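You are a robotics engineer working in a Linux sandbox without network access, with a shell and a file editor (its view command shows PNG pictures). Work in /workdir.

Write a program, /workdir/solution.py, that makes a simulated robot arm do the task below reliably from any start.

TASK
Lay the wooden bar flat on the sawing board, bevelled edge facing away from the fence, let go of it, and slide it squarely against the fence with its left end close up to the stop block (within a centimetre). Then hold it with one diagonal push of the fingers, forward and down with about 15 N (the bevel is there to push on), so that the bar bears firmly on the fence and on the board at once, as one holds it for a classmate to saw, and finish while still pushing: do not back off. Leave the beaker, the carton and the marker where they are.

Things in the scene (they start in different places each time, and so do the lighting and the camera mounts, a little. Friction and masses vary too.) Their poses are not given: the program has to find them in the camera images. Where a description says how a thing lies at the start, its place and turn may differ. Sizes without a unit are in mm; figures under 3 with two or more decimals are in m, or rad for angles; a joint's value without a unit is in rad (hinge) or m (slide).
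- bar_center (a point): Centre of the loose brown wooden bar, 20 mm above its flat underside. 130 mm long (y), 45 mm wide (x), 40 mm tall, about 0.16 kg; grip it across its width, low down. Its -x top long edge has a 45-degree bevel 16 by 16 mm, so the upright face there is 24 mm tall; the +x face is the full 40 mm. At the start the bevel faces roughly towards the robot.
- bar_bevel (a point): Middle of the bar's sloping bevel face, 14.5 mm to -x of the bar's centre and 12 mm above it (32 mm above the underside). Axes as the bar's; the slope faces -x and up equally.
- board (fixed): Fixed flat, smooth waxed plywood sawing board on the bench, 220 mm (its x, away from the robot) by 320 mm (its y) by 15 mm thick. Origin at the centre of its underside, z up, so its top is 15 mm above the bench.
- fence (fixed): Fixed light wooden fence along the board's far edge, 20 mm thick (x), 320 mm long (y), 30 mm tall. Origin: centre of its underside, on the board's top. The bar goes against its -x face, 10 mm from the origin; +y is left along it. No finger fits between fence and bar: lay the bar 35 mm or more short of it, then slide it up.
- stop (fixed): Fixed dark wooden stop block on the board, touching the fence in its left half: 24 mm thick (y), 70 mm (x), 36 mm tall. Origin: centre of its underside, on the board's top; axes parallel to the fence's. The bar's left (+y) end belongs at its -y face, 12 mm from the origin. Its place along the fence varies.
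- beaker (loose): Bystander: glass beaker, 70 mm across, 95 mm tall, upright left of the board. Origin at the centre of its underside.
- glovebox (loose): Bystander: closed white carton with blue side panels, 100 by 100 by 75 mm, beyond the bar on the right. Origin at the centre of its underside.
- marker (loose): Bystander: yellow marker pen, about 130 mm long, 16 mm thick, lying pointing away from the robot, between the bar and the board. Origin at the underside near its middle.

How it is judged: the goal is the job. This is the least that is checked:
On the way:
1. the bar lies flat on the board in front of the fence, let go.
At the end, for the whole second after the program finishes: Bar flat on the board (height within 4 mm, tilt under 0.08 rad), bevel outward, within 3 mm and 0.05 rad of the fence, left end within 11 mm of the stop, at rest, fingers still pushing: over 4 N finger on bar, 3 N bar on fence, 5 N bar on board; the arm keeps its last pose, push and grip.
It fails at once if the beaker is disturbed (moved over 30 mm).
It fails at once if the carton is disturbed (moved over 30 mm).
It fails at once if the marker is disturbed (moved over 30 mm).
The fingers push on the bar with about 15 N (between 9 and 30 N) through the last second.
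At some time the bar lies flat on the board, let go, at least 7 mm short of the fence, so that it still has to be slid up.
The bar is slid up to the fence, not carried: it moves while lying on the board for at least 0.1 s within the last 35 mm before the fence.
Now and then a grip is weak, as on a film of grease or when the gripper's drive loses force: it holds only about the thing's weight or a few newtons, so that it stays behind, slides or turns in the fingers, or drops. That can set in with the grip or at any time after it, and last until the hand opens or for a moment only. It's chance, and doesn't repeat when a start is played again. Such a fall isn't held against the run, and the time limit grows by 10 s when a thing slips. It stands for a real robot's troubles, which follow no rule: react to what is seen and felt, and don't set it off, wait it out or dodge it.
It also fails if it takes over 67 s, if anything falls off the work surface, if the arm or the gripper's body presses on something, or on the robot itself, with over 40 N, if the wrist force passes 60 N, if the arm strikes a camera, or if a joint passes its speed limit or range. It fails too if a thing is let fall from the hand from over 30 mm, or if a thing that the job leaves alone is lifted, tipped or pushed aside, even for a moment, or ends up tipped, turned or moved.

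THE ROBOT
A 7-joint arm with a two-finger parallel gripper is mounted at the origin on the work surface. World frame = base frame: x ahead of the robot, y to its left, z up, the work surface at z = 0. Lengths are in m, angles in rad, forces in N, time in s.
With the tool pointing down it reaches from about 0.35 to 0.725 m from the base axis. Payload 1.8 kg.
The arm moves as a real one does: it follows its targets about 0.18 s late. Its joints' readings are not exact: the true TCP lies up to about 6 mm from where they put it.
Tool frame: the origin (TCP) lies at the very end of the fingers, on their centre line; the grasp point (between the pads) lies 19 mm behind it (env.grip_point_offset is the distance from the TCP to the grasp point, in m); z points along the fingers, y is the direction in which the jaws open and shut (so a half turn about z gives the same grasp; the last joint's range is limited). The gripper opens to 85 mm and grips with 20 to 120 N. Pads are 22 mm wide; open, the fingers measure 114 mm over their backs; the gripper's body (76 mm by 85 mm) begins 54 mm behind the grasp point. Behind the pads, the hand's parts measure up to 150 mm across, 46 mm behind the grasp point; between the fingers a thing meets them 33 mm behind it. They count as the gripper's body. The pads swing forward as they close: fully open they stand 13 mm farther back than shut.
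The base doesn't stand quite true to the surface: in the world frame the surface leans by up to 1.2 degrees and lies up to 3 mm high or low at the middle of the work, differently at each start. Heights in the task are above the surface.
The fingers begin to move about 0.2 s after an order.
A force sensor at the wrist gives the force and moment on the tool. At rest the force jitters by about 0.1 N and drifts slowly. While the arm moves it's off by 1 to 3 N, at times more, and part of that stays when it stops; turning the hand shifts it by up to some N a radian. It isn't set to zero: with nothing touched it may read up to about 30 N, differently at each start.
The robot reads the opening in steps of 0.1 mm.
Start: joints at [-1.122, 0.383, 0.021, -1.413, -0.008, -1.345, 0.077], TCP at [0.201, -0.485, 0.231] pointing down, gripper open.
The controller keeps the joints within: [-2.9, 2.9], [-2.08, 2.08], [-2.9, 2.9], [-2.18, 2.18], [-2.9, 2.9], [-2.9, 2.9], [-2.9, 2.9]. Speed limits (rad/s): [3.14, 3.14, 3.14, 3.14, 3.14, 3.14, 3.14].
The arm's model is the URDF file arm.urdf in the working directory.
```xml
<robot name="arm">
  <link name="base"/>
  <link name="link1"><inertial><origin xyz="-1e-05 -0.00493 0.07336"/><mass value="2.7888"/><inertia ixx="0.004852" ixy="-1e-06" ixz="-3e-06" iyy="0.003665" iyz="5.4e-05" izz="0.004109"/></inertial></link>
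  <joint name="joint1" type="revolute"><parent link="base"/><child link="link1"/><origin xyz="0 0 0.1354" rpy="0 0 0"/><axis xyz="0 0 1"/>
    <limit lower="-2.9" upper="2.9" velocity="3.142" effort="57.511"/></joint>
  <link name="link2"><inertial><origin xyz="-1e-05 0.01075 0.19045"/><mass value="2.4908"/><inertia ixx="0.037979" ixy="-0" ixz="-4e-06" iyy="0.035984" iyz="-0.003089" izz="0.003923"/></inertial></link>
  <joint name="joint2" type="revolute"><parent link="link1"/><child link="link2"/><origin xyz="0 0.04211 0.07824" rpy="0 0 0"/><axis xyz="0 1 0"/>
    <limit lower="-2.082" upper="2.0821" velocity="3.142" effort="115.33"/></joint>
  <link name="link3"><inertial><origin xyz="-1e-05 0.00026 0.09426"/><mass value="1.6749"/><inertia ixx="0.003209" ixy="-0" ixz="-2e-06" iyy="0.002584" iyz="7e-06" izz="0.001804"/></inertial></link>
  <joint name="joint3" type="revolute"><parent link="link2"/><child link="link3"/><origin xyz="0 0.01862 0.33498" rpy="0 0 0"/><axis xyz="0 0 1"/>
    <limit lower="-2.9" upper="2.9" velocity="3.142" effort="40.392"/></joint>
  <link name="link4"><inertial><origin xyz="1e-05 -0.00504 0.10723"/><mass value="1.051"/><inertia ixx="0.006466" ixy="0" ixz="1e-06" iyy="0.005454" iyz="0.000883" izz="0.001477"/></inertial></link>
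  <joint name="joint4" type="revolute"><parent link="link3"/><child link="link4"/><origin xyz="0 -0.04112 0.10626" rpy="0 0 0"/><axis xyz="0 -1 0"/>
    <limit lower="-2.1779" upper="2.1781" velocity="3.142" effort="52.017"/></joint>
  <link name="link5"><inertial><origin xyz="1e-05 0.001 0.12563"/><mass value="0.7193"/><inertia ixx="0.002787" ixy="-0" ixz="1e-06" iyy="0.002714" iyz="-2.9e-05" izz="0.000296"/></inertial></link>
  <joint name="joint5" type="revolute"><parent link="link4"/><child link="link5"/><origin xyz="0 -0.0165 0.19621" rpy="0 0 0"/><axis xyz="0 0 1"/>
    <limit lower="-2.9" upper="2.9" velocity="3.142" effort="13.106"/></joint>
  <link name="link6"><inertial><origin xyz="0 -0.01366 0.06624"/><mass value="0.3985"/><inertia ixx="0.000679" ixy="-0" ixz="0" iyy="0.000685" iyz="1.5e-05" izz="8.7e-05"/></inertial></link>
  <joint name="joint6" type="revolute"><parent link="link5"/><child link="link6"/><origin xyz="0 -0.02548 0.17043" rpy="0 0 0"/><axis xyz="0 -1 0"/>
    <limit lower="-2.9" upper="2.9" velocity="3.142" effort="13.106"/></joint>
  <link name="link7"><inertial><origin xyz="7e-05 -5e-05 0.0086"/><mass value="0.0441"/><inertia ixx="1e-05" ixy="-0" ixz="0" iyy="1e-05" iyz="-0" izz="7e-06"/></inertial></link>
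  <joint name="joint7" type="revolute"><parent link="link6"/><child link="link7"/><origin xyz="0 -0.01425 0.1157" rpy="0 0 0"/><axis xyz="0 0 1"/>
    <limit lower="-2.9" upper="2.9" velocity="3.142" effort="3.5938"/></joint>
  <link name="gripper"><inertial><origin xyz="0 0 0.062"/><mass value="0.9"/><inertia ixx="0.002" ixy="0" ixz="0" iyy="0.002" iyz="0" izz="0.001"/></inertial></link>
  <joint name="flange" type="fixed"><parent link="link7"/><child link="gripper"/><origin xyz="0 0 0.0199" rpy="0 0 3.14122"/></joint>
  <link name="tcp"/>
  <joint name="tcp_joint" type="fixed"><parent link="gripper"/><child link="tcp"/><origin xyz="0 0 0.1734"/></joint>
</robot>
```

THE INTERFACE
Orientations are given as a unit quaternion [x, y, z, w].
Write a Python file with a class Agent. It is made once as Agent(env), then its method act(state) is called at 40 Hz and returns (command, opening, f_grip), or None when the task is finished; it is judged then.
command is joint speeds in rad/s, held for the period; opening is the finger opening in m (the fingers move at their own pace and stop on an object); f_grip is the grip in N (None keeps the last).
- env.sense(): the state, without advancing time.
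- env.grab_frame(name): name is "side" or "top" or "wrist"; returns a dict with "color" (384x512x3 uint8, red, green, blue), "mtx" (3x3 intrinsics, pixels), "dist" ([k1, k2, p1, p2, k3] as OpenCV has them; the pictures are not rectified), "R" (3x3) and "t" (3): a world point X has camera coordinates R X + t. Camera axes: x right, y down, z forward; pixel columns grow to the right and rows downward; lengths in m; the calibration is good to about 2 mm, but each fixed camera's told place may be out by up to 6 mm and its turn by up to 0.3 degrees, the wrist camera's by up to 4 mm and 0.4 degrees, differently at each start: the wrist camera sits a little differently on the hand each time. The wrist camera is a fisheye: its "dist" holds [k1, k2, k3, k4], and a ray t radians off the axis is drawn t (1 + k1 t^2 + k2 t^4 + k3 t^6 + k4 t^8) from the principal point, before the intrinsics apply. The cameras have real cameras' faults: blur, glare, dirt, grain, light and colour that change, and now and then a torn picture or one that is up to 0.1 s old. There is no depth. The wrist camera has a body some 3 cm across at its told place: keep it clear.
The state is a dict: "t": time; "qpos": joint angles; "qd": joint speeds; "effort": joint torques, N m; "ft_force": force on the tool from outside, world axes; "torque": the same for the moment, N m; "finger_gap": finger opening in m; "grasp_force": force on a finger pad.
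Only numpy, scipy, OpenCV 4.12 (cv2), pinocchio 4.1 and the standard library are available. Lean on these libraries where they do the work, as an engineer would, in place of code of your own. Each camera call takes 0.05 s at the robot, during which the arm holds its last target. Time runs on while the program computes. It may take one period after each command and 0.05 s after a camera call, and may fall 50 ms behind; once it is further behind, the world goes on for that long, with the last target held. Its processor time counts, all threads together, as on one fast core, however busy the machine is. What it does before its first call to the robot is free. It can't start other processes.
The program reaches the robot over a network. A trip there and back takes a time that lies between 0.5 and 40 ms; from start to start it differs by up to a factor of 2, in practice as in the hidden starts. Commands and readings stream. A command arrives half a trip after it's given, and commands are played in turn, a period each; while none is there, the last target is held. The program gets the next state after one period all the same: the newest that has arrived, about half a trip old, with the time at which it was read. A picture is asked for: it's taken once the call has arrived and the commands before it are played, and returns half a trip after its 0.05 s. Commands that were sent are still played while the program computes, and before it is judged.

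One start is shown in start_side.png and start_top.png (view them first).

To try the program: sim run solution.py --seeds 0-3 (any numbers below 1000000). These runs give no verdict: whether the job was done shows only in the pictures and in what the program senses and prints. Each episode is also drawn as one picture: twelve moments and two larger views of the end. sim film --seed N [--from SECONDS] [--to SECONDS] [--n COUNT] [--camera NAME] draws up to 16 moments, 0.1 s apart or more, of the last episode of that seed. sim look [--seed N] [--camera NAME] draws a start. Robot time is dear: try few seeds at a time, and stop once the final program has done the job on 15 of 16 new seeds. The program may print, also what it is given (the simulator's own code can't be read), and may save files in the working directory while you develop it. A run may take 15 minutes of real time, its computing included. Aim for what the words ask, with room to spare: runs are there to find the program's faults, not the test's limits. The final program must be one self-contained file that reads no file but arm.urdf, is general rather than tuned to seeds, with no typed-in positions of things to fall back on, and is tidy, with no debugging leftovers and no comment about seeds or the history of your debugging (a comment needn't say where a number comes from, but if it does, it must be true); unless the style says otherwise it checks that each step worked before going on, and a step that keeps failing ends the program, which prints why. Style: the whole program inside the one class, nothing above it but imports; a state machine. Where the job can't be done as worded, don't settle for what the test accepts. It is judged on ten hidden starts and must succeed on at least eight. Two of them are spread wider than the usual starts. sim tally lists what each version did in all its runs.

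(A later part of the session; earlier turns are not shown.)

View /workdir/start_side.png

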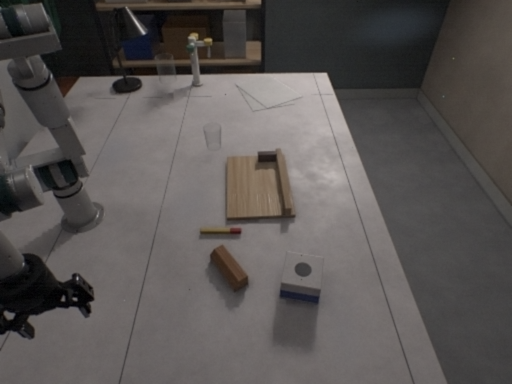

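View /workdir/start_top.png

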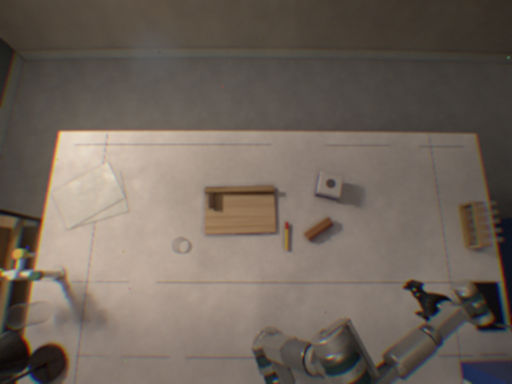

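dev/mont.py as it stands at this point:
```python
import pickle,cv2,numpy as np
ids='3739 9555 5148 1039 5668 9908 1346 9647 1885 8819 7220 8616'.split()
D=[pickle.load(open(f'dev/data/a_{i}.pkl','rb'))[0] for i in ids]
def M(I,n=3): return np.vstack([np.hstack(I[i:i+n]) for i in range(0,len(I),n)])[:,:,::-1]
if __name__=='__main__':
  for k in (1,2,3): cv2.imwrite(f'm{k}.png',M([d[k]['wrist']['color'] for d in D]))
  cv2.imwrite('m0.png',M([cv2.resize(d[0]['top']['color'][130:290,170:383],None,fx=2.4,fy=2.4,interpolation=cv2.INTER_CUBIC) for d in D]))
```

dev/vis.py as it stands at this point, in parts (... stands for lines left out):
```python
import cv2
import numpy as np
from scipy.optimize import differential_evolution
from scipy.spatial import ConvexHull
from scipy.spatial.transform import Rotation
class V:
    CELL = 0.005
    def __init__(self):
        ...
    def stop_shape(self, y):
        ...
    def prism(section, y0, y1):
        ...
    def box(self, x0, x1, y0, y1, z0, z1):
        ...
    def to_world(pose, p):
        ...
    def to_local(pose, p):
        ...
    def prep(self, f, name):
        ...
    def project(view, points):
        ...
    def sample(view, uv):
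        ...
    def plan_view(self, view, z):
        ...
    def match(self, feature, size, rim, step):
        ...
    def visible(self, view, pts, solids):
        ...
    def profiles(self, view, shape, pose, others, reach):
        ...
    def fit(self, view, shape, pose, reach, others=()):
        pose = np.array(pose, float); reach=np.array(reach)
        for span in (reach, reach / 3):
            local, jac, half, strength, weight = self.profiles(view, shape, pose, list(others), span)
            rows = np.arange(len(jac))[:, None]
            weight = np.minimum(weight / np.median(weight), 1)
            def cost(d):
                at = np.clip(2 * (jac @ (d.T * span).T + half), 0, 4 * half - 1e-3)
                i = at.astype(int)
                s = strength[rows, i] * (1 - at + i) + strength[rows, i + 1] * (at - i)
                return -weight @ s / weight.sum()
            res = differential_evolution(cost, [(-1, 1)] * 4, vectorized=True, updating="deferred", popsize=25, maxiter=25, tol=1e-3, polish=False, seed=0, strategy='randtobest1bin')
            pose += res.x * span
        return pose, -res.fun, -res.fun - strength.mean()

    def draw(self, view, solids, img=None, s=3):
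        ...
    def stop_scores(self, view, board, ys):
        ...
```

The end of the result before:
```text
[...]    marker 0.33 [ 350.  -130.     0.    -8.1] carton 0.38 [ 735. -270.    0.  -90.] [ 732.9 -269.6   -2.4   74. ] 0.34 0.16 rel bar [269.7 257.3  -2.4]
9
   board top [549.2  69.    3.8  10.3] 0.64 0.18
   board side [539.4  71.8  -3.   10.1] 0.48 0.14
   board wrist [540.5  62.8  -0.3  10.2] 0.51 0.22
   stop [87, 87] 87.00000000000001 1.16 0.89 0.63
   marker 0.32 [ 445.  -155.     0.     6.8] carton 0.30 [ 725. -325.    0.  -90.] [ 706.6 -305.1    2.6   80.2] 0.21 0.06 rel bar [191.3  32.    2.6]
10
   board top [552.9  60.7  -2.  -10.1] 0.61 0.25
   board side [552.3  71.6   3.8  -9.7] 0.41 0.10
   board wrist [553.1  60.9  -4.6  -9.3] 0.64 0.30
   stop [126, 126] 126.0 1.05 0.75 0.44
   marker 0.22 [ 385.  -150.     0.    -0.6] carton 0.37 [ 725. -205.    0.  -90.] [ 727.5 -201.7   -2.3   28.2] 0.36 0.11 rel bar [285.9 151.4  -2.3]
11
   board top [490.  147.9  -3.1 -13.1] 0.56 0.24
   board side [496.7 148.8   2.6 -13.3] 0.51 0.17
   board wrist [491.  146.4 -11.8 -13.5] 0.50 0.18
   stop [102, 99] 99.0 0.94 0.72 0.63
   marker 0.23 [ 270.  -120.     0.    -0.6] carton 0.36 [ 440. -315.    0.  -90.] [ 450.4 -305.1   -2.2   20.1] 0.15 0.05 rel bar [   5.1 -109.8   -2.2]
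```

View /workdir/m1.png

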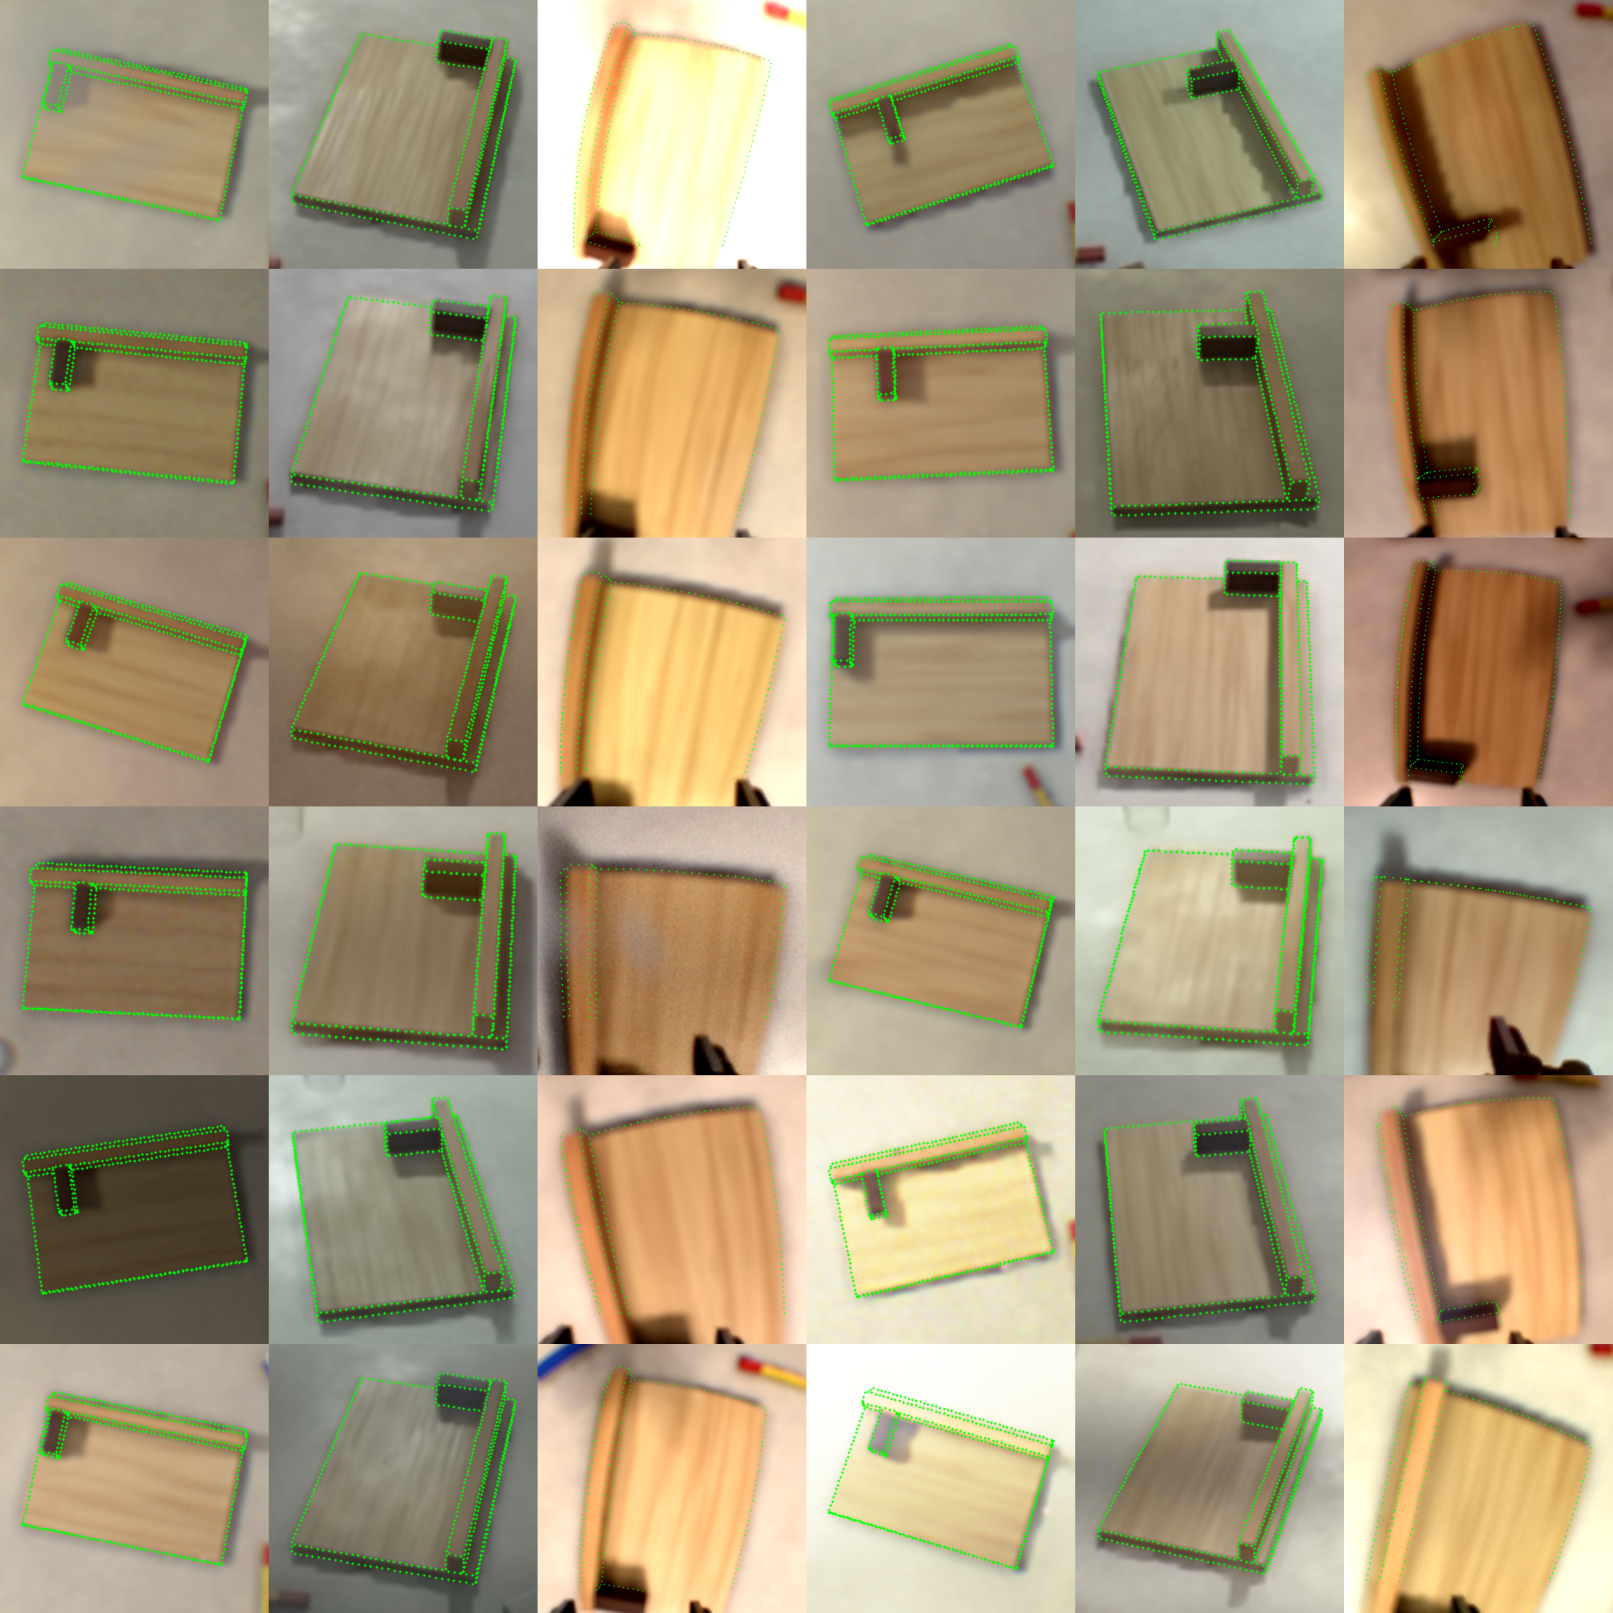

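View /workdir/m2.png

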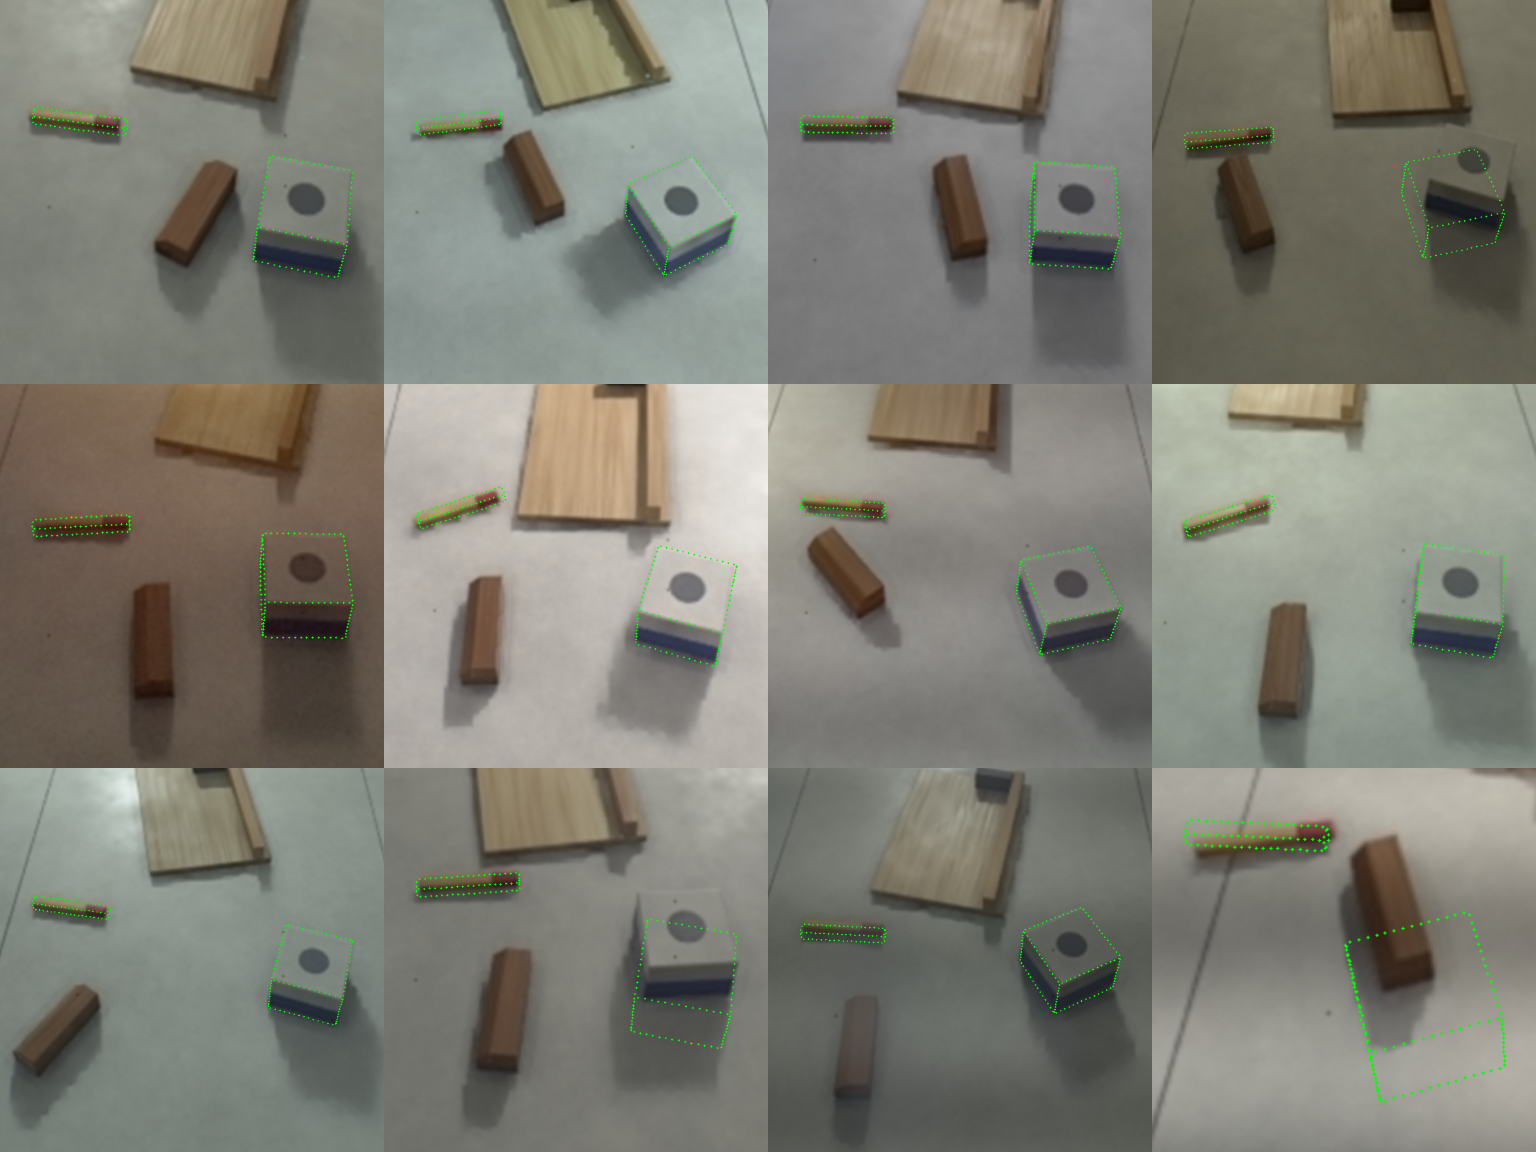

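```bash
cd /workdir; cat > solution.py <<'E'
from collections import Counter, deque

import cv2
import numpy as np
import pinocchio as pin
from scipy.optimize import differential_evolution
from scipy.spatial import ConvexHull


class Agent:
    """Lays the bar on the sawing board, slides it to the fence and the stop, and holds it there.

    A state machine: survey -> sight -> grip -> carry -> lay -> sight -> slide -> butt -> press.
    Each state is a generator that yields once a control period and returns the name of the next
    state. A failed step leads back to sight, which decides afresh from where the bar lies.

    Poses are [x, y, z, yaw]. A thing's pose is the centre of its underside. The hand always points
    down; its pose is the TCP and the heading of the tool's x axis, the side the camera is on.
    """

    DT = 0.025
    MAX_JOINT_SPEED = 2.0
    MAX_FAULTS = 3            # failures of one state that are retried

    # Sizes; those on the board are in the board's frame.
    BAR_HALF_WIDTH, BAR_HALF_LENGTH, BAR_HEIGHT, BEVEL = 0.0225, 0.065, 0.040, 0.016
    BOARD_HALF_X, BOARD_HALF_Y, BOARD_TOP = 0.110, 0.160, 0.015
    FENCE_FACE = 0.075
    PAD_HALF_WIDTH = 0.011
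    FINGER_BACK = 0.015       # from a pad's face to the finger's back
    CAMERA_IN_HAND = np.array([0.076, -0.016, 0.0])

    # Clearances and heights.
    LOOK_HEIGHT = 0.11
    GRIP_HEIGHT = 0.011       # TCP above the bar's underside
    CARRY_HEIGHT = 0.035      # the bar's underside above the bench: low, in case it slips
    LAY_FENCE_GAP, LAY_STOP_GAP = 0.046, 0.018
    SLIDE_HEIGHT = 0.012      # fingertips above the board

    # Openings and forces.
    OPEN, OPEN_NARROW, SLIDE_OPENING = 0.072, 0.062, 0.040
    FIRM_GRIP, LIGHT_GRIP = 50.0, 20.0
    BUMP_FORCE, TOUCH_FORCE, HOLD_FORCE = 10.0, 4.0, 15.0

    CELL = 0.005              # of the plan views
    MIN_CONTRAST = 0.07       # of a model's edges over their surroundings, for a fit to count

    def __init__(self, env):
        self.env = env
        self.model = pin.buildModelFromUrdf("arm.urdf")
        self.data = self.model.createData()
        self.tcp = self.model.getFrameId("tcp")

        w, h, b = self.BAR_HALF_WIDTH, self.BAR_HEIGHT, self.BEVEL
        x, y, top, face = self.BOARD_HALF_X, self.BOARD_HALF_Y, self.BOARD_TOP, self.FENCE_FACE
        self.bar_shape = [self.prism([(-w, 0), (w, 0), (w, h), (b - w, h), (-w, h - b)],
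                                     -self.BAR_HALF_LENGTH, self.BAR_HALF_LENGTH)]
        self.board_shape = [self.box(-x, x, -y, y, 0, top),
                            self.box(face, face + 0.020, -y, y, top, top + 0.030)]
        self.stop_shape = [self.box(face - 0.070, face, 0, 0.024, top, top + 0.036)]
        self.carton_shape = [self.box(-0.05, 0.05, -0.05, 0.05, 0, 0.075)]
        # The bench in front of the robot, as far as it reaches.
        self.grid = np.mgrid[0.2:0.86:self.CELL, -0.55:0.55:self.CELL, 0:1][:, :, :, 0].transpose(1, 2, 0)

        self.board = self.bar = self.carton = self.marker = None
        self.stop_y = None        # the stop's right face, along the board
        self.bar_front = None     # the bar's upright face when it is at the fence, as felt

        self.sensed = self.hand = self.q_target = self.goal = None
        self.play = np.zeros(4)   # read pose less commanded pose at rest: the joints' backlash
        self.forces = deque(maxlen=10)
        self.force_zero = np.zeros(3)
        self.opening, self.grip_force = self.OPEN, self.LIGHT_GRIP

        self.states = {"survey": self.survey, "sight": self.sight, "grip": self.grip,
                       "carry": self.carry, "lay": self.lay, "set_down": self.set_down,
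                       "slide": self.slide, "butt": self.butt, "press": self.press}
        self.faults = Counter()
        self.state = "survey"
        self.running = self.survey()

    def act(self, state):
        self.read(state)
        while self.state in self.states:
            try:
                next(self.running)
                return self.joint_speeds(), self.opening, self.grip_force
            except StopIteration as end:
                self.state = end.value
                if self.state in self.states:
                    self.running = self.states[self.state]()
        return None

    def fault(self, why, retry):
        """Names the state to go on with after a failed step; gives up if it keeps failing."""
        self.faults[self.state] += 1
        giving_up = self.faults[self.state] > self.MAX_FAULTS
        print(f"{self.sensed['t']:.1f} s, {self.state}: {why}; {'giving up' if giving_up else 'trying again'}")
        return "failed" if giving_up else retry

    # ------------------------------------------------------------------ states

    def survey(self):
        """Finds everything with the fixed cameras while the arm is out of their way."""
        yield from self.wait(0.1)
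        views = [self.take_view("top"), self.take_view("side")]
        plans = np.mean([self.plan_view(view, 0.02) for view in views], axis=0)

        rough = self.match_rectangle(plans[0] - plans[2], self.BOARD_HALF_X, self.BOARD_HALF_Y, 0.08)
        boards, contrasts = zip(*[self.fit(view, self.board_shape, rough, [0.02, 0.02, 0.003, 0.08])
                                  for view in views])
        if min(contrasts) < self.MIN_CONTRAST / 2 or self.distance(*boards) > 0.03:
            return self.fault("the board is not seen", "survey")
        self.board = np.mean(boards, axis=0)
        self.stop_y = self.find_stop(views, boards)

        on_board = self.clearance(self.board, self.BOARD_HALF_X, self.BOARD_HALF_Y, self.grid) < 0.02
        rough = self.match_rectangle(self.blank(plans[0] - plans[1], on_board),
                                     self.BAR_HALF_WIDTH, self.BAR_HALF_LENGTH, 0.13)
        bars, contrasts = zip(*[self.fit(view, self.bar_shape, rough, [0.02, 0.02, 0.003, 0.2])
                                for view in views])
        if max(contrasts) < self.MIN_CONTRAST:
            return self.fault("the bar is not seen", "survey")
        self.bar = np.average(bars, axis=0, weights=np.maximum(contrasts, 1e-3))

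        taken = on_board | (self.clearance(self.bar, self.BAR_HALF_WIDTH, self.BAR_HALF_LENGTH, self.grid) < 0.015)
        plans = np.mean([self.plan_view(view, 0.008) for view in views], axis=0)
        self.marker = self.match_rectangle(self.blank(plans[0] + plans[1] - 2 * plans[2], taken), 0.065, 0.008, 0.13)
        self.carton, contrast = self.find_carton(views, taken)
        if contrast < self.MIN_CONTRAST:
            return self.fault("the carton is not seen", "survey")
        return "sight"

    def sight(self):
        """Measures the bar from straight above and decides whether to pick it up or slide it."""
        for _ in range(3):
            yield from self.rise()
            over = self.at(self.bar, 0, 0, 0, -np.pi / 2)
            over[:3] = self.to_world(over, -self.CAMERA_IN_HAND)
            over[2] = self.LOOK_HEIGHT
            self.opening = self.OPEN
            yield from self.move(over, 0.3)
            yield from self.settle()
            wrist = self.take_view("wrist")
            bar, contrast = self.find_bar(wrist, self.take_view("side"))
            if contrast < self.MIN_CONTRAST:
                return self.fault("the bar is not seen", "sight")
            in_sight = self.distance(bar, self.bar) < 0.03
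            self.bar = bar
            if in_sight:
                break
        else:
            return self.fault("the sightings of the bar disagree", "sight")

        if self.clearance(self.board, self.BOARD_HALF_X, self.BOARD_HALF_Y, self.bar[:3]) > 0:
            return "grip"
        board, contrast = self.fit(wrist, self.board_shape, self.board, [0.015, 0.015, 0.01, 0.03],
                                   [(self.bar, self.bar_shape), (self.stop_pose(), self.stop_shape)])
        if contrast > self.MIN_CONTRAST:
            self.board = board
        return "slide" if self.ready_to_slide() else "grip"

    def grip(self):
        """Grips the bar across its width, low down."""
        along, self.opening = self.plan_grip()
        yield from self.move(self.at(self.bar, 0, along, 0.085, -np.pi / 2), 0.15)
        yield from self.settle()
        if not (yield from self.move(self.at(self.bar, 0, along, self.GRIP_HEIGHT + 0.008, -np.pi / 2), 0.06,
                                     self.bumped)):
            return self.fault("the fingers met something on the way down", "sight")
        yield from self.settle()
        if (yield from self.feel([0, 0, -1], 0.008, 0.012, self.TOUCH_FORCE)):
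            yield from self.move(self.hand + [0, 0, self.GRIP_HEIGHT, 0], 0.05)
        yield from self.set_fingers(0.0, self.FIRM_GRIP)
        if self.slipped():
            yield from self.let_go()
            return self.fault("no firm grip on the bar", "sight")
        self.bar = self.at(self.hand, along, 0, -self.GRIP_HEIGHT, np.pi / 2)
        return "carry"

    def carry(self):
        """Carries the bar round the other things to just above its place on the board."""
        hand_on_bar = self.to_local(self.bar, self.hand[:3])
        place = self.at(self.board, self.FENCE_FACE - self.LAY_FENCE_GAP - self.BAR_HALF_WIDTH,
                        self.stop_y - self.LAY_STOP_GAP - self.BAR_HALF_LENGTH, 0)
        via, height = self.plan_route(self.bar, place)
        bench = min(self.bar[2], self.board[2] + 0.005)
        start, via, end = (self.at([*pose[:2], bench + height, pose[3]], *hand_on_bar, -np.pi / 2)
                           for pose in (self.bar, via, place))

        def trouble():
            return self.slipped() or self.bumped()

        yield from self.zero_force()
        arrived = ((yield from self.move(start, 0.05, trouble))
                   and (yield from self.move(end, 0.18, trouble, via)))
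        yield from self.wait(0.3)
        self.bar = self.at(self.hand, hand_on_bar[1], 0, -hand_on_bar[2], np.pi / 2)
        if not arrived or self.slipped():
            return self.fault("the bar slipped" if self.slipped() else "the bar met something", "set_down")
        return "lay"

    def lay(self):
        """Lowers the bar until the board bears it, in a light grip that lets it settle flat."""
        self.grip_force = self.LIGHT_GRIP
        yield from self.settle()
        drop = self.bar[2] - self.board[2] - self.BOARD_TOP
        if drop > 0.025:
            yield from self.move(self.hand - [0, 0, drop - 0.02, 0], 0.04, self.bumped)
            yield from self.settle()
        landed = yield from self.feel([0, 0, -1], 0.035, 0.012, 6.0)
        self.bar[2] = self.board[2] + self.BOARD_TOP
        yield from self.let_go()
        return "sight" if landed else self.fault("the bar did not come to rest on the board", "sight")

    def set_down(self):
        """After a slip: lowers whatever is still in the fingers before opening them."""
        if self.sensed["finger_gap"] > 0.01:
            self.grip_force = self.LIGHT_GRIP
            yield from self.zero_force()
            yield from self.feel([0, 0, -1], self.bar[2] - self.support(self.bar), 0.015, self.TOUCH_FORCE)
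            yield from self.let_go()
        self.bar[2] = self.support(self.bar)
        return "sight"

    def slide(self):
        """Slides the bar to the fence with two fingers set apart, which keep it square."""
        x, y, _ = self.to_local(self.board, self.bar[:3])
        behind = x - self.BAR_HALF_WIDTH - self.PAD_HALF_WIDTH - 0.018
        self.opening = self.SLIDE_OPENING
        yield from self.move(self.at(self.board, behind, y, self.BOARD_TOP + 0.07), 0.2)
        yield from self.settle()
        if not (yield from self.move(self.at(self.board, behind, y, self.BOARD_TOP + 0.013), 0.06, self.bumped)):
            return self.fault("the fingers met something on the way down", "sight")
        yield from self.settle()
        if not (yield from self.feel([0, 0, -1], 0.03, 0.012, self.TOUCH_FORCE)):
            return self.fault("the board was not felt", "sight")
        self.board[2] = self.hand[2] + self.tip_setback(self.opening) - self.BOARD_TOP

        height = self.BOARD_TOP + self.SLIDE_HEIGHT
        home = self.FENCE_FACE - 2 * self.BAR_HALF_WIDTH - self.PAD_HALF_WIDTH
        yield from self.move(self.at(self.board, behind, y, height), 0.04)
        yield from self.settle()
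        yield from self.move(self.at(self.board, home - 0.01, y, height), 0.035, self.bumped)
        felt = yield from self.feel(self.on_board([1, 0, 0]), 0.025, 0.012, 6.0)
        reached = self.to_local(self.board, self.hand[:3])[0]
        self.bar = self.at(self.board, reached + self.PAD_HALF_WIDTH + self.BAR_HALF_WIDTH, y, self.BOARD_TOP)
        self.bar_front = reached + self.PAD_HALF_WIDTH
        yield from self.move(self.at(self.board, reached - 0.012, y, height), 0.05)
        if not felt or abs(reached - home) > 0.012:
            return self.fault("the bar did not meet the fence where expected", "sight")
        return "butt"

    def butt(self):
        """Pushes on the bar's right end until its left end meets the stop."""
        x, y, _ = self.to_local(self.board, self.bar[:3])
        height = self.BOARD_TOP + self.SLIDE_HEIGHT + 0.006
        beside = y - self.BAR_HALF_LENGTH - self.FINGER_BACK - 0.018
        home = self.stop_y - 2 * self.BAR_HALF_LENGTH - self.FINGER_BACK
        self.opening = 0.0
        yield from self.move(self.at(self.board, self.bar_front - self.PAD_HALF_WIDTH - 0.014, beside, height), 0.12)
        yield from self.move(self.at(self.board, x - 0.004, beside, height), 0.08)
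        yield from self.settle()
        yield from self.move(self.at(self.board, x - 0.004, home - 0.012, height), 0.035, self.bumped)
        felt = yield from self.feel(self.on_board([0, 1, 0]), 0.04, 0.012, 5.0)
        reached = self.to_local(self.board, self.hand[:3])[1]
        self.bar = self.at(self.board, x, reached + self.FINGER_BACK + self.BAR_HALF_LENGTH, self.BOARD_TOP)
        yield from self.move(self.at(self.board, x - 0.006, reached - 0.012, height), 0.05)
        if not felt or abs(reached - home) > 0.015:
            return self.fault("the bar did not meet the stop where expected", "sight")
        return "press"

    def press(self):
        """Pushes forward and down on the middle of the bevel, and ends with the force steady."""
        y = self.to_local(self.board, self.bar[:3])[1]
        diagonal = self.on_board(np.array([1, 0, -1]) / np.sqrt(2))
        on_bevel = self.at(self.board, self.bar_front + self.BEVEL / 2 - self.PAD_HALF_WIDTH, y,
                           self.BOARD_TOP + self.BAR_HEIGHT - self.BEVEL / 2)
        above = self.hand.copy()
        above[2] = on_bevel[2] + 0.02
        yield from self.move(above, 0.08)
        yield from self.move(on_bevel - np.r_[diagonal, 0] * 0.025, 0.1)
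        yield from self.settle()
        yield from self.move(on_bevel - np.r_[diagonal, 0] * 0.008, 0.04)
        yield from self.settle()
        felt = yield from self.feel(diagonal, 0.018, 0.006, self.TOUCH_FORCE)
        if not felt or abs((self.hand - on_bevel)[:3] @ diagonal) > 0.006:
            return self.fault("the bevel was not felt where expected", "sight")

        still = 0.0
        for _ in range(round(10 / self.DT)):
            error = self.HOLD_FORCE * diagonal - self.push()
            if np.linalg.norm(error) < (2.5 if still else 1.0):
                still += self.DT
            else:
                still = 0.0
                self.goal[:3] += 2.5e-4 * error * self.DT
            if self.distance(self.hand, on_bevel) > 0.01:
                break
            if still > 1.2:
                print(f"{self.sensed['t']:.1f} s: holding the bar with {np.linalg.norm(self.push()):.1f} N")
                return "done"
            yield
        return self.fault("the push did not become steady", "sight")

    # ------------------------------------------------------------------ decisions

    def stop_pose(self):
        return self.at(self.board, 0, self.stop_y, 0)

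    def support(self, pose):
        """Height of what lies under a pose: the board or the bench."""
        over_board = self.clearance(self.board, self.BOARD_HALF_X, self.BOARD_HALF_Y, pose[:3]) <= 0
        return self.board[2] + self.BOARD_TOP * over_board

    def bar_outline(self):
        w, l = self.BAR_HALF_WIDTH, self.BAR_HALF_LENGTH
        return np.array([(x, y, 0) for x in (-w, 0, w) for y in np.linspace(-l, l, 7)])

    def ready_to_slide(self):
        """Whether the bar lies wholly on the board, about square, and with a clear run to the fence."""
        x, y, _ = self.to_local(self.board, self.to_world(self.bar, self.bar_outline())).T
        return (abs(self.bar[3] - self.board[3]) < 0.25
                and x.min() > 0.04 - self.BOARD_HALF_X and x.max() < self.FENCE_FACE + 0.008
                and y.min() > -self.BOARD_HALF_Y and y.max() < self.stop_y + 0.006 * (x.max() > self.FENCE_FACE - 0.06))

    def room(self, points):
        """Distances, seen from above, from points to the carton, to the fence and stop, and to the marker."""
        fence = self.at(self.board, self.FENCE_FACE + 0.010, 0, 0)
        stop = self.at(self.board, self.FENCE_FACE - 0.035, self.stop_y + 0.012, 0)
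        return (self.clearance(self.carton, 0.05, 0.05, points),
                np.minimum(self.clearance(fence, 0.010, self.BOARD_HALF_Y, points),
                           self.clearance(stop, 0.035, 0.012, points)),
                self.clearance(self.marker, 0.068, 0.008, points))

    def plan_grip(self):
        """Where along the bar to grip and how wide to open: central and wide, unless things are near."""
        def cost(along, opening):
            fingers, knuckles = (
                self.to_world(self.bar, [(side * (opening / 2 + out), along + y, 0)
                                         for side in (-1, 1) for y in (-0.018, 0, 0.018)])
                for out in (self.FINGER_BACK, 0.033))
            _, fixtures, marker = self.room(fingers)
            least = min(self.room(knuckles)[0].min(), fixtures.min(), marker.min())
            return max(0.015 - least, 0) + 0.1 * abs(along) + 0.1 * (self.OPEN - opening)

        return min(((along, opening) for along in np.linspace(-0.03, 0.03, 7)
                    for opening in (self.OPEN, self.OPEN_NARROW)), key=lambda grip: cost(*grip))

    def plan_route(self, start, end):
        """Control point and height of a curve that keeps the bar clear of things and off the marker."""
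        outline = np.vstack([self.bar_outline(), [(-0.04, 0, 0), (0.04, 0, 0)]])
        share = np.linspace(0, 1, 25)[:, None]
        routes = []
        for dx in np.linspace(-0.2, 0.2, 11):
            for dy in np.linspace(-0.15, 0.15, 5):
                for yaw in (start[3], end[3]):
                    via = np.r_[(start + end)[:3] / 2 + [dx, dy, 0], yaw]
                    path = self.curve(start, via, end, share)
                    radius = np.hypot(path[:, 0], path[:, 1])
                    if radius.min() < min(0.4, radius[0], radius[-1]) or radius.max() > max(0.72, radius[0], radius[-1]):
                        continue
                    carton, fixtures, marker = (d.min(axis=1) for d in self.room(self.to_world(path.T[:, :, None], outline)))
                    tall = np.minimum(carton, fixtures)
                    cost = (np.linalg.norm(np.diff(path[:, :2], axis=0), axis=1).sum()
                            + 100 * np.maximum(0.03 - tall, 0).mean() + 15 * np.maximum(0.02 - marker, 0).mean())
                    routes.append((cost, via, tall.min() > min(0.012, tall[0] - 0.002)))
        _, via, clear = min(routes, key=lambda route: route[0], default=(0, (start + end) / 2, False))
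        return via, self.CARRY_HEIGHT if clear else 0.09

    # ------------------------------------------------------------------ arm and fingers

    def read(self, state):
        self.sensed = state
        self.forces.append(np.array(state["ft_force"]))
        tool = self.tool_pose(np.array(state["qpos"]))
        self.hand = np.r_[tool.translation, np.arctan2(tool.rotation[1, 0], tool.rotation[0, 0])]
        if self.goal is None:
            self.q_target, self.goal = np.array(state["qpos"]), self.hand.copy()
        self.hand[3] += 2 * np.pi * round((self.goal[3] - self.hand[3]) / (2 * np.pi))

    def tool_pose(self, q):
        pin.framesForwardKinematics(self.model, self.data, q)
        return self.data.oMf[self.tcp]

    def joint_speeds(self):
        """Speeds that bring the joints' targets to the goal pose; the third joint stays as it is."""
        c, s = np.cos(self.goal[3]), np.sin(self.goal[3])
        rotation = np.array([[c, s, 0], [s, -c, 0], [0, 0, -1.0]])
        q, used = self.q_target.copy(), [0, 1, 3, 4, 5, 6]
        for _ in range(3):
            tool = self.tool_pose(q)
            error = np.r_[self.goal[:3] - tool.translation, pin.log3(rotation @ tool.rotation.T)]
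            jac = pin.computeFrameJacobian(self.model, self.data, q, self.tcp, pin.LOCAL_WORLD_ALIGNED)[:, used]
            q[used] += np.linalg.solve(jac.T @ jac + 1e-4 * np.eye(6), jac.T @ error)
            q = np.clip(q, self.model.lowerPositionLimit + 0.03, self.model.upperPositionLimit - 0.03)
        speeds = (q - self.q_target) / self.DT
        speeds /= max(1.0, abs(speeds).max() / self.MAX_JOINT_SPEED)
        self.q_target += speeds * self.DT
        return speeds

    def wait(self, seconds):
        for _ in range(round(seconds / self.DT)):
            yield

    def zero_force(self):
        yield from self.wait(0.25)
        self.force_zero = np.mean(self.forces, axis=0)

    def settle(self):
        """Lets the free hand come to rest, then zeroes the force and notes the backlash."""
        yield from self.wait(0.25)
        yield from self.zero_force()
        self.play[:3] = (self.hand - self.goal)[:3]

    def push(self):
        """Force that the hand puts on things."""
        return self.force_zero - np.mean(list(self.forces)[-3:], axis=0)

    def bumped(self):
        return np.linalg.norm(self.push()) > self.BUMP_FORCE

    def slipped(self):
        return abs(self.sensed["finger_gap"] - 2 * self.BAR_HALF_WIDTH) > 0.003

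    def move(self, target, speed, halt=None, via=None):
        """Moves smoothly to a pose at a mean speed. Stops and returns False if halt() comes true."""
        start, end = self.goal.copy(), target - self.play
        via = (start + end) / 2 if via is None else via - self.play
        length = np.linalg.norm((via - start)[:3]) + np.linalg.norm((end - via)[:3])
        steps = round(max(length / speed, abs(end[3] - start[3]) / 0.95, 0.3) / self.DT)
        for u in np.arange(1, steps + 1) / steps:
            self.goal = self.curve(start, via, end, u ** 3 * (10 - 15 * u + 6 * u * u))
            yield
            if halt and halt():
                self.goal = self.hand - self.play
                return False
        return True

    def feel(self, direction, reach, speed, force):
        """Creeps along a direction until it meets a force, and stays there. False if it meets none."""
        direction = np.asarray(direction, float)
        steps = round(reach / speed / self.DT)
        for step in range(steps + 8):
            if self.push() @ direction > force:
                self.goal[:3] -= direction * min(speed * 0.18, step * speed * self.DT)
                return True
            if step < steps:
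                self.goal[:3] += direction * speed * self.DT
            yield
        return False

    def rise(self):
        if self.hand[2] < self.LOOK_HEIGHT - 0.02:
            yield from self.move(np.r_[(self.goal + self.play)[:2], self.LOOK_HEIGHT - 0.01, self.goal[3]], 0.11)

    def set_fingers(self, opening, force):
        """Orders an opening and waits until the fingers stand still."""
        self.opening, self.grip_force = opening, force
        yield from self.wait(0.3)
        gaps = deque(maxlen=6)
        for _ in range(round(2 / self.DT)):
            gaps.append(self.sensed["finger_gap"])
            if len(gaps) == gaps.maxlen and np.ptp(gaps) < 3e-4:
                break
            yield

    def let_go(self):
        yield from self.set_fingers(self.OPEN_NARROW, self.LIGHT_GRIP)

    @staticmethod
    def tip_setback(opening):
        """How far the fingertips stand behind the TCP: they swing back 13 mm as they open."""
        return 0.013 * (opening / 0.085) ** 2

    # ------------------------------------------------------------------ geometry

    @staticmethod
    def to_world(pose, points):
        x, y, z = np.moveaxis(np.asarray(points, float), -1, 0)
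        c, s = np.cos(pose[3]), np.sin(pose[3])
        return np.stack([pose[0] + c * x - s * y, pose[1] + s * x + c * y, pose[2] + z], axis=-1)

    def to_local(self, pose, points):
        return self.to_world([0, 0, 0, -pose[3]], points - pose[:3])

    def at(self, pose, x, y, z, turn=0.0):
        """The pose at an offset in another pose's frame."""
        return np.r_[self.to_world(pose, [x, y, z]), pose[3] + turn]

    def on_board(self, direction):
        return self.to_world([0, 0, 0, self.board[3]], direction)

    @staticmethod
    def distance(a, b):
        return np.linalg.norm((a - b)[:2])

    @staticmethod
    def curve(start, via, end, u):
        return (1 - u) ** 2 * start + 2 * u * (1 - u) * via + u ** 2 * end

    def clearance(self, pose, half_x, half_y, points):
        """Signed distance, seen from above, from points to a rectangle."""
        out = abs(self.to_local(pose, points)[..., :2]) - [half_x, half_y]
        return np.linalg.norm(np.maximum(out, 0), axis=-1) + np.minimum(out.max(axis=-1), 0)

    @staticmethod
    def prism(section, y0, y1):
        """A convex (x, z) section drawn along y: points on its edges, their directions, its face planes."""
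        near, far = (np.array([(x, y, z) for x, z in section]) for y in (y0, y1))
        points, directions = [], []
        for a, b in zip(np.vstack([near, far, near]), np.vstack([np.roll(near, 1, 0), np.roll(far, 1, 0), far])):
            length = np.linalg.norm(b - a)
            count = max(2, round(length / 0.007))
            points += [a + (b - a) * (i + 0.5) / count for i in range(count)]
            directions += [(b - a) / length] * count
        return np.array(points), np.array(directions), ConvexHull(np.vstack([near, far])).equations

    def box(self, x0, x1, y0, y1, z0, z1):
        return self.prism([(x0, z0), (x1, z0), (x1, z1), (x0, z1)], y0, y1)

    # ------------------------------------------------------------------ vision

    def take_view(self, name):
        """A camera's picture, as the median of three against grain and tearing, with its calibration."""
        frames = [self.env.grab_frame(name) for _ in range(3)]
        view = {key: np.array(frames[-1][key], float) for key in ("mtx", "dist", "R", "t")}
        image = np.median([frame["color"] for frame in frames], axis=0).astype(np.float32)
        view.update(image=cv2.GaussianBlur(image, (0, 0), 0.7), fisheye=name == "wrist",
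                    eye=-view["R"].T @ view["t"], last_row=image.shape[0] - 8)
        if view["fisheye"]:     # the hand fills the picture from the fingertips down
            view["last_row"] = self.project(view, self.to_world(self.hand, [[self.PAD_HALF_WIDTH, 0, 0]]))[0, 1] - 5
        return view

    @staticmethod
    def project(view, points):
        camera = points.reshape(-1, 3) @ view["R"].T + view["t"]
        rays = camera / np.maximum(camera[:, 2:], 1e-3)
        if view["fisheye"]:
            pixels = cv2.fisheye.distortPoints(rays[None, :, :2].copy(), view["mtx"], view["dist"])
        else:
            pixels = cv2.projectPoints(rays, np.zeros(3), np.zeros(3), view["mtx"], view["dist"])[0]
        return pixels.reshape(*points.shape[:-1], 2)

    @staticmethod
    def in_picture(view, pixels):
        return ((pixels > 8) & (pixels < [view["image"].shape[1] - 8, view["last_row"]])).all(axis=-1)

    @staticmethod
    def sample(view, pixels):
        return cv2.remap(view["image"], pixels.astype(np.float32), None, cv2.INTER_LINEAR,
                         borderMode=cv2.BORDER_REPLICATE)

    def plan_view(self, view, height):
        """Log red, green and blue of a level plane, on the grid; unseen cells take the median."""
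        pixels = self.project(view, self.grid + [0, 0, height])
        unseen = ~self.in_picture(view, pixels)
        colour = np.log(self.sample(view, pixels) + (30 if view["fisheye"] else 8))
        return np.array([self.blank(channel, unseen) for channel in colour.transpose(2, 0, 1)])

    @staticmethod
    def blank(plan, cells):
        return np.where(cells, np.median(plan[~cells]), plan).astype(np.float32)

    def match_rectangle(self, plan, half_x, half_y, yaw_step):
        """Pose, with its x axis leading away from the robot, of the rectangle that most stands out."""
        rim = 0.025
        radius = int((np.hypot(half_x, half_y) + rim) / self.CELL) + 1
        cells = np.mgrid[-radius:radius + 1, -radius:radius + 1, 0:1][:, :, :, 0].transpose(1, 2, 0) * self.CELL
        matches = []
        for yaw in np.arange(-np.pi / 2, np.pi / 2, yaw_step):
            out = self.clearance(np.array([0, 0, 0, yaw]), half_x, half_y, cells)
            inside, around = out < 0, (out > self.CELL) & (out < rim)
            score = cv2.filter2D(plan, -1, (inside / inside.sum() - around / around.sum()).astype(np.float32))
            matches.append((score.max(), np.r_[self.grid.reshape(-1, 3)[score.argmax()], yaw]))
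        return max(matches, key=lambda match: match[0])[1]

    def visible(self, view, points, solids):
        """Which points are in the picture with none of the posed solids in front of them."""
        seen = self.in_picture(view, self.project(view, points))
        for pose, shape in solids:
            local, eye = self.to_local(pose, points), self.to_local(pose, view["eye"])
            for _, _, planes in shape:
                here = local @ planes[:, :3].T + planes[:, 3] + 3e-4
                there = planes[:, :3] @ eye + planes[:, 3]
                crossing = here / (here - there + 1e-12)
                enter = np.where(there < here, crossing, 0).max(axis=1)
                leave = np.where(there < here, 1, crossing).min(axis=1)
                seen &= np.maximum(enter, 0) >= leave
        return seen

    def edge_profiles(self, view, shape, pose, span, others):
        """Edge strength across a shape's visible edges, at half-pixel steps, for pose changes up to span.

        Returns the profiles, each edge point's shift across its edge per pose change, and its weight;
        None if too little of the shape is seen.
        """
        local, directions = (np.vstack([part[i] for part in shape]) for i in (0, 1))
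        seen = self.visible(view, self.to_world(pose, local), [(pose, shape), *others])
        if seen.sum() < 12:
            return None
        local, directions = local[seen], directions[seen]
        pixels = self.project(view, self.to_world(pose, local))
        tangents = self.project(view, self.to_world(pose, local + 0.002 * directions)) - pixels
        lengths = np.linalg.norm(tangents, axis=1) + 1e-9
        normals = tangents[:, ::-1] * [1, -1] / lengths[:, None]
        shifts = np.stack([((self.project(view, self.to_world(pose + step, local)) - pixels) * normals).sum(axis=1)
                           for step in 1e-4 * np.eye(4)], axis=1) / 1e-4
        half = int((abs(shifts) @ span).max()) + 3
        lines = pixels[:, None] + np.arange(-half, half + 0.25, 0.5)[:, None] * normals[:, None]
        colour = np.mean([self.sample(view, lines + k * tangents[:, None]) for k in (-1, 0, 1)], axis=0)
        hue = np.log(colour + 8)
        hue -= hue.mean(axis=2, keepdims=True)
        # Changes of hue count extra: a shadow's edge has little of them.
        strength = (np.linalg.norm(np.gradient(colour, 0.5, axis=1), axis=2) / (cv2.blur(colour.mean(axis=2), (17, 1)) + 15)
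                    + 6 * np.linalg.norm(np.gradient(hue, 0.5, axis=1), axis=2))
        weights = np.minimum(lengths / np.median(lengths), 1)
        return strength / (strength + 0.3), shifts, weights / weights.sum()

    def fit(self, view, shape, pose, span, others=()):
        """Pose near the given one at which a shape's edges best lie on the picture's, and their contrast."""
        pose, span = np.array(pose, float), np.array(span)
        for scale in (span, span / 3):
            found = self.edge_profiles(view, shape, pose, scale, others)
            if found is None:
                return pose, 0.0
            profiles, shifts, weights = found
            rows, middle = np.arange(len(profiles))[:, None], profiles.shape[1] // 2

            def cost(changes):
                column, share = np.divmod(middle + 2 * (shifts * scale) @ changes, 1)
                column = column.astype(int)
                return -weights @ (profiles[rows, column] * (1 - share) + profiles[rows, column + 1] * share)

            best = differential_evolution(cost, [(-1, 1)] * 4, strategy="randtobest1bin", popsize=25, maxiter=25,
                                          tol=1e-3, polish=False, vectorized=True, updating="deferred", rng=0)
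            pose += best.x * scale
        return pose, -best.fun - profiles.mean()

    def find_stop(self, views, boards):
        """Place of the stop along the fence's left half, given the board's pose as each view has it."""
        def score(y):
            found = [self.edge_profiles(view, self.stop_shape, self.at(board, 0, y, 0), np.zeros(4),
                                        [(board, self.board_shape)]) for view, board in zip(views, boards)]
            return sum(profiles[:, profiles.shape[1] // 2].mean() for profiles, _, _ in filter(None, found))

        return max(np.arange(0, self.BOARD_HALF_Y - 0.015, 0.003), key=score)

    def find_carton(self, views, taken):
        """Finds the dark disc on the carton's lid in both views, then fits the carton's edges there."""
        ring = np.zeros((17, 17), np.uint8)
        cv2.circle(ring, (8, 8), 7, 1)
        disc = 0
        for view in views:
            light = cv2.GaussianBlur(self.plan_view(view, 0.075).mean(axis=0), (0, 0), 1.0)
            disc = disc + cv2.dilate(np.maximum(cv2.erode(light, ring) - light, 0), np.ones((3, 3))) ** 0.5
        centre = self.grid.reshape(-1, 3)[cv2.blur(np.where(taken, 0, disc), (3, 3)).argmax()]
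        return max((self.fit(views[1], self.carton_shape, np.r_[centre, yaw], [0.018, 0.018, 0.002, 0.3])
                    for yaw in np.arange(3) * np.pi / 6), key=lambda result: result[1])

    def find_bar(self, wrist, side):
        """The bar's pose in the wrist view: where it is thought to be, or where the bench is reddest."""
        plans = self.plan_view(wrist, self.bar[2] + 0.025) + self.plan_view(side, self.bar[2] + 0.02)
        reddest = self.match_rectangle(plans[0] - plans[1], self.BAR_HALF_WIDTH, self.BAR_HALF_LENGTH, 0.13)
        reddest[2] = self.support(reddest)
        reddest[3] += np.pi * round((self.bar[3] - reddest[3]) / np.pi)
        fixtures = [(self.board - [0, 0, 0.02, 0], self.board_shape[:0])]
        results = []
        for guess in (self.bar, reddest):
            pose, contrast = self.fit(wrist, self.bar_shape, guess, [0.015, 0.015, 0.01, 0.15])
            second, support = self.fit(side, self.bar_shape, pose, [0.015, 0.015, 0.003, 0.05])
            results.append((pose, (contrast + support) / 2))
        return max(results, key=lambda result: result[1])
E
sed -i '/fixtures = \[(self.board - /d; s/second, support = self.fit(side/_, confirmed = self.fit(side/; s/(contrast + support) \/ 2/(contrast + confirmed) \/ 2/' solution.py
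cat > dev/t5.py <<'E'
import sys; sys.path.insert(0,'dev'); sys.path.insert(0,'.')
from mont import *; import time; from solution import Agent
np.set_printoptions(precision=1,suppress=True,linewidth=200)
pp=lambda p: np.r_[p[:3]*1000,np.degrees(p[3])]
class Env:
    def grab_frame(s,n): return s.d[n]
for k,d in enumerate(D):
    e=Env(); e.d=d[0]; a=Agent(e); t0=time.process_time()
    a.read(d[0]['st'])
    g=a.survey()
    try:
        while 1: next(g)
    except StopIteration as x: r=x.value
    t1=time.process_time()
    print(k,r,'%.2f'%(t1-t0),pp(a.board),round(a.stop_y,3),pp(a.bar),pp(a.marker),pp(a.carton))
    a.read(d[1]['st']); e.d=dict(d[0],wrist=d[1]['wrist']); b,c=a.find_bar(a.take_view('wrist'),a.take_view('side')); t2=time.process_time()
    place=a.at(a.board,.0065,a.stop_y-.083,0); via,h=a.plan_route(a.bar,place)
    print('    ',pp(b),'%.2f'%c,'%.2f %.2f'%(t2-t1,time.process_time()-t2),a.plan_grip(),pp(via-(a.bar+place)/2),h)
E
OMP_NUM_THREADS=1 python dev/t5.py
```

```text
0 sight 0.64 [623.6  57.3   1.5 -13.9] 0.126 [ 579.7 -310.2   -3.1  -27.6] [ 415.  -170.     0.    -8.1] [ 703.9 -329.4   -2.6  -11.8]
     [ 572.3 -310.4   -5.   -28.3] 0.21 0.21 0.04 (np.float64(-0.019999999999999997), 0.062) [-40.   75.    0.    6.8] 0.035
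1 sight 0.59 [615.3  81.6  -1.9  15.1] 0.06 [ 538.5 -232.    -3.4   21.1] [ 425.  -130.     0.     6.8] [ 734.6 -318.3   -2.5   23.8]
     [ 537.6 -235.1   -8.3   22.1] 0.25 0.18 0.04 (np.float64(0.0), 0.072) [ -40. -150.    0.   -3.] 0.035
2 sight 0.60 [620.   98.9   0.1 -11. ] 0.105 [ 572.8 -235.7   -3.1   11. ] [415.  -95.    0.   -0.6] [ 713.5 -260.4   -2.2   -3.9]
     [ 561.  -235.3  -12.7   10.2] 0.25 0.19 0.04 (np.float64(0.0), 0.072) [-40. -75.   0.  11.] 0.035
3 sight 0.60 [618.8  50.5  -1.1   3.9] 0.066 [ 404.9 -277.3   -3.4   20.8] [ 370.  -165.     0.     6.8] [ 715.9 -243.9   -2.5   70.4]
     [ 398.9 -276.8  -16.6   21.8] 0.26 0.21 0.04 (np.float64(0.0), 0.072) [   0.  -150.     0.    -8.5] 0.035
4 sight 0.58 [607.8 150.5  -0.7 -11.8] 0.093 [ 499.8 -317.5   -2.7    6.8] [ 385.  -145.     0.    -0.6] [ 682.  -244.7   -2.2   -2.1]
     [ 501.  -322.5  -16.     6.8] 0.28 0.20 0.04 (np.float64(0.0), 0.072) [ -40.  -150.     0.     9.3] 0.035
5 sight 0.57 [591.4  20.9   0.3  -5.9] 0.129 [ 431.3 -307.9   -3.8    0.1] [ 380.  -105.     0.    21.7] [ 687.  -296.    -2.6   70.3]
     [ 427.4 -314.8  -13.    -0.1] 0.25 0.21 0.04 (np.float64(0.0), 0.072) [0. 0. 0. 3.] 0.035
6 sight 0.58 [544.4 198.7  -3.4  -2.5] 0.066 [ 429.7 -238.2   -2.6   40. ] [ 410.  -110.     0.    -0.6] [ 736.4 -276.1   -2.6   16.1]
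     [ 426.1 -239.3   -5.4   36.3] 0.23 0.20 0.04 (np.float64(0.0), 0.072) [40.  75.   0.  21.2] 0.035
7 sight 0.60 [540.6 223.4   0.6  -7.1] 0.093 [ 510.7 -358.9   -3.9   -5.6] [ 430.  -130.     0.    21.7] [ 725.3 -294.9   -2.4  -11.8]
     [ 511.7 -362.6  -17.2   -6.1] 0.22 0.20 0.04 (np.float64(0.0), 0.072) [-40.  150.    0.   -0.7] 0.035
8 sight 0.60 [556.4 124.2  -2.9  10.4] 0.09 [ 370.1 -349.4   -3.4  -33. ] [ 350.  -130.     0.    -8.1] [ 733.  -269.6   -2.5   73.8]
     [ 365.2 -347.5   -8.4  -33.9] 0.22 0.19 0.03 (np.float64(0.0), 0.072) [   0.  -150.     0.   -21.7] 0.035
9 sight 0.60 [544.4  70.3   0.3  10.2] 0.087 [ 512.4 -329.6   -3.6   -3. ] [ 455.  -150.     0.     6.8] [ 707.4 -251.6   -2.6    5.9]
     [ 507.9 -337.1  -10.    -3.1] 0.22 0.19 0.04 (np.float64(0.0), 0.072) [  80.  -150.     0.    -6.6] 0.035
10 sight 0.63 [552.4  66.3   1.4  -9.8] 0.126 [ 438.3 -346.    -2.8    2.9] [ 385.  -150.     0.    -0.6] [ 727.4 -201.3   -2.1   28.2]
     [ 440.5 -351.2  -11.9    3. ] 0.21 0.22 0.04 (np.float64(0.0), 0.072) [   0.  -150.     0.    -6.3] 0.035
11 sight 0.62 [493.4 148.9  -0.3 -13.2] 0.099 [ 402.2 -203.3   -2.6   20.7] [ 275.  -125.     0.    14.3] [ 737.  -272.4    1.1    2.4]
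     [ 402.3 -198.9  -13.6   16.1] 0.22 0.20 0.03 (np.float64(0.0), 0.072) [-40. -75.   0.  17.] 0.035
```

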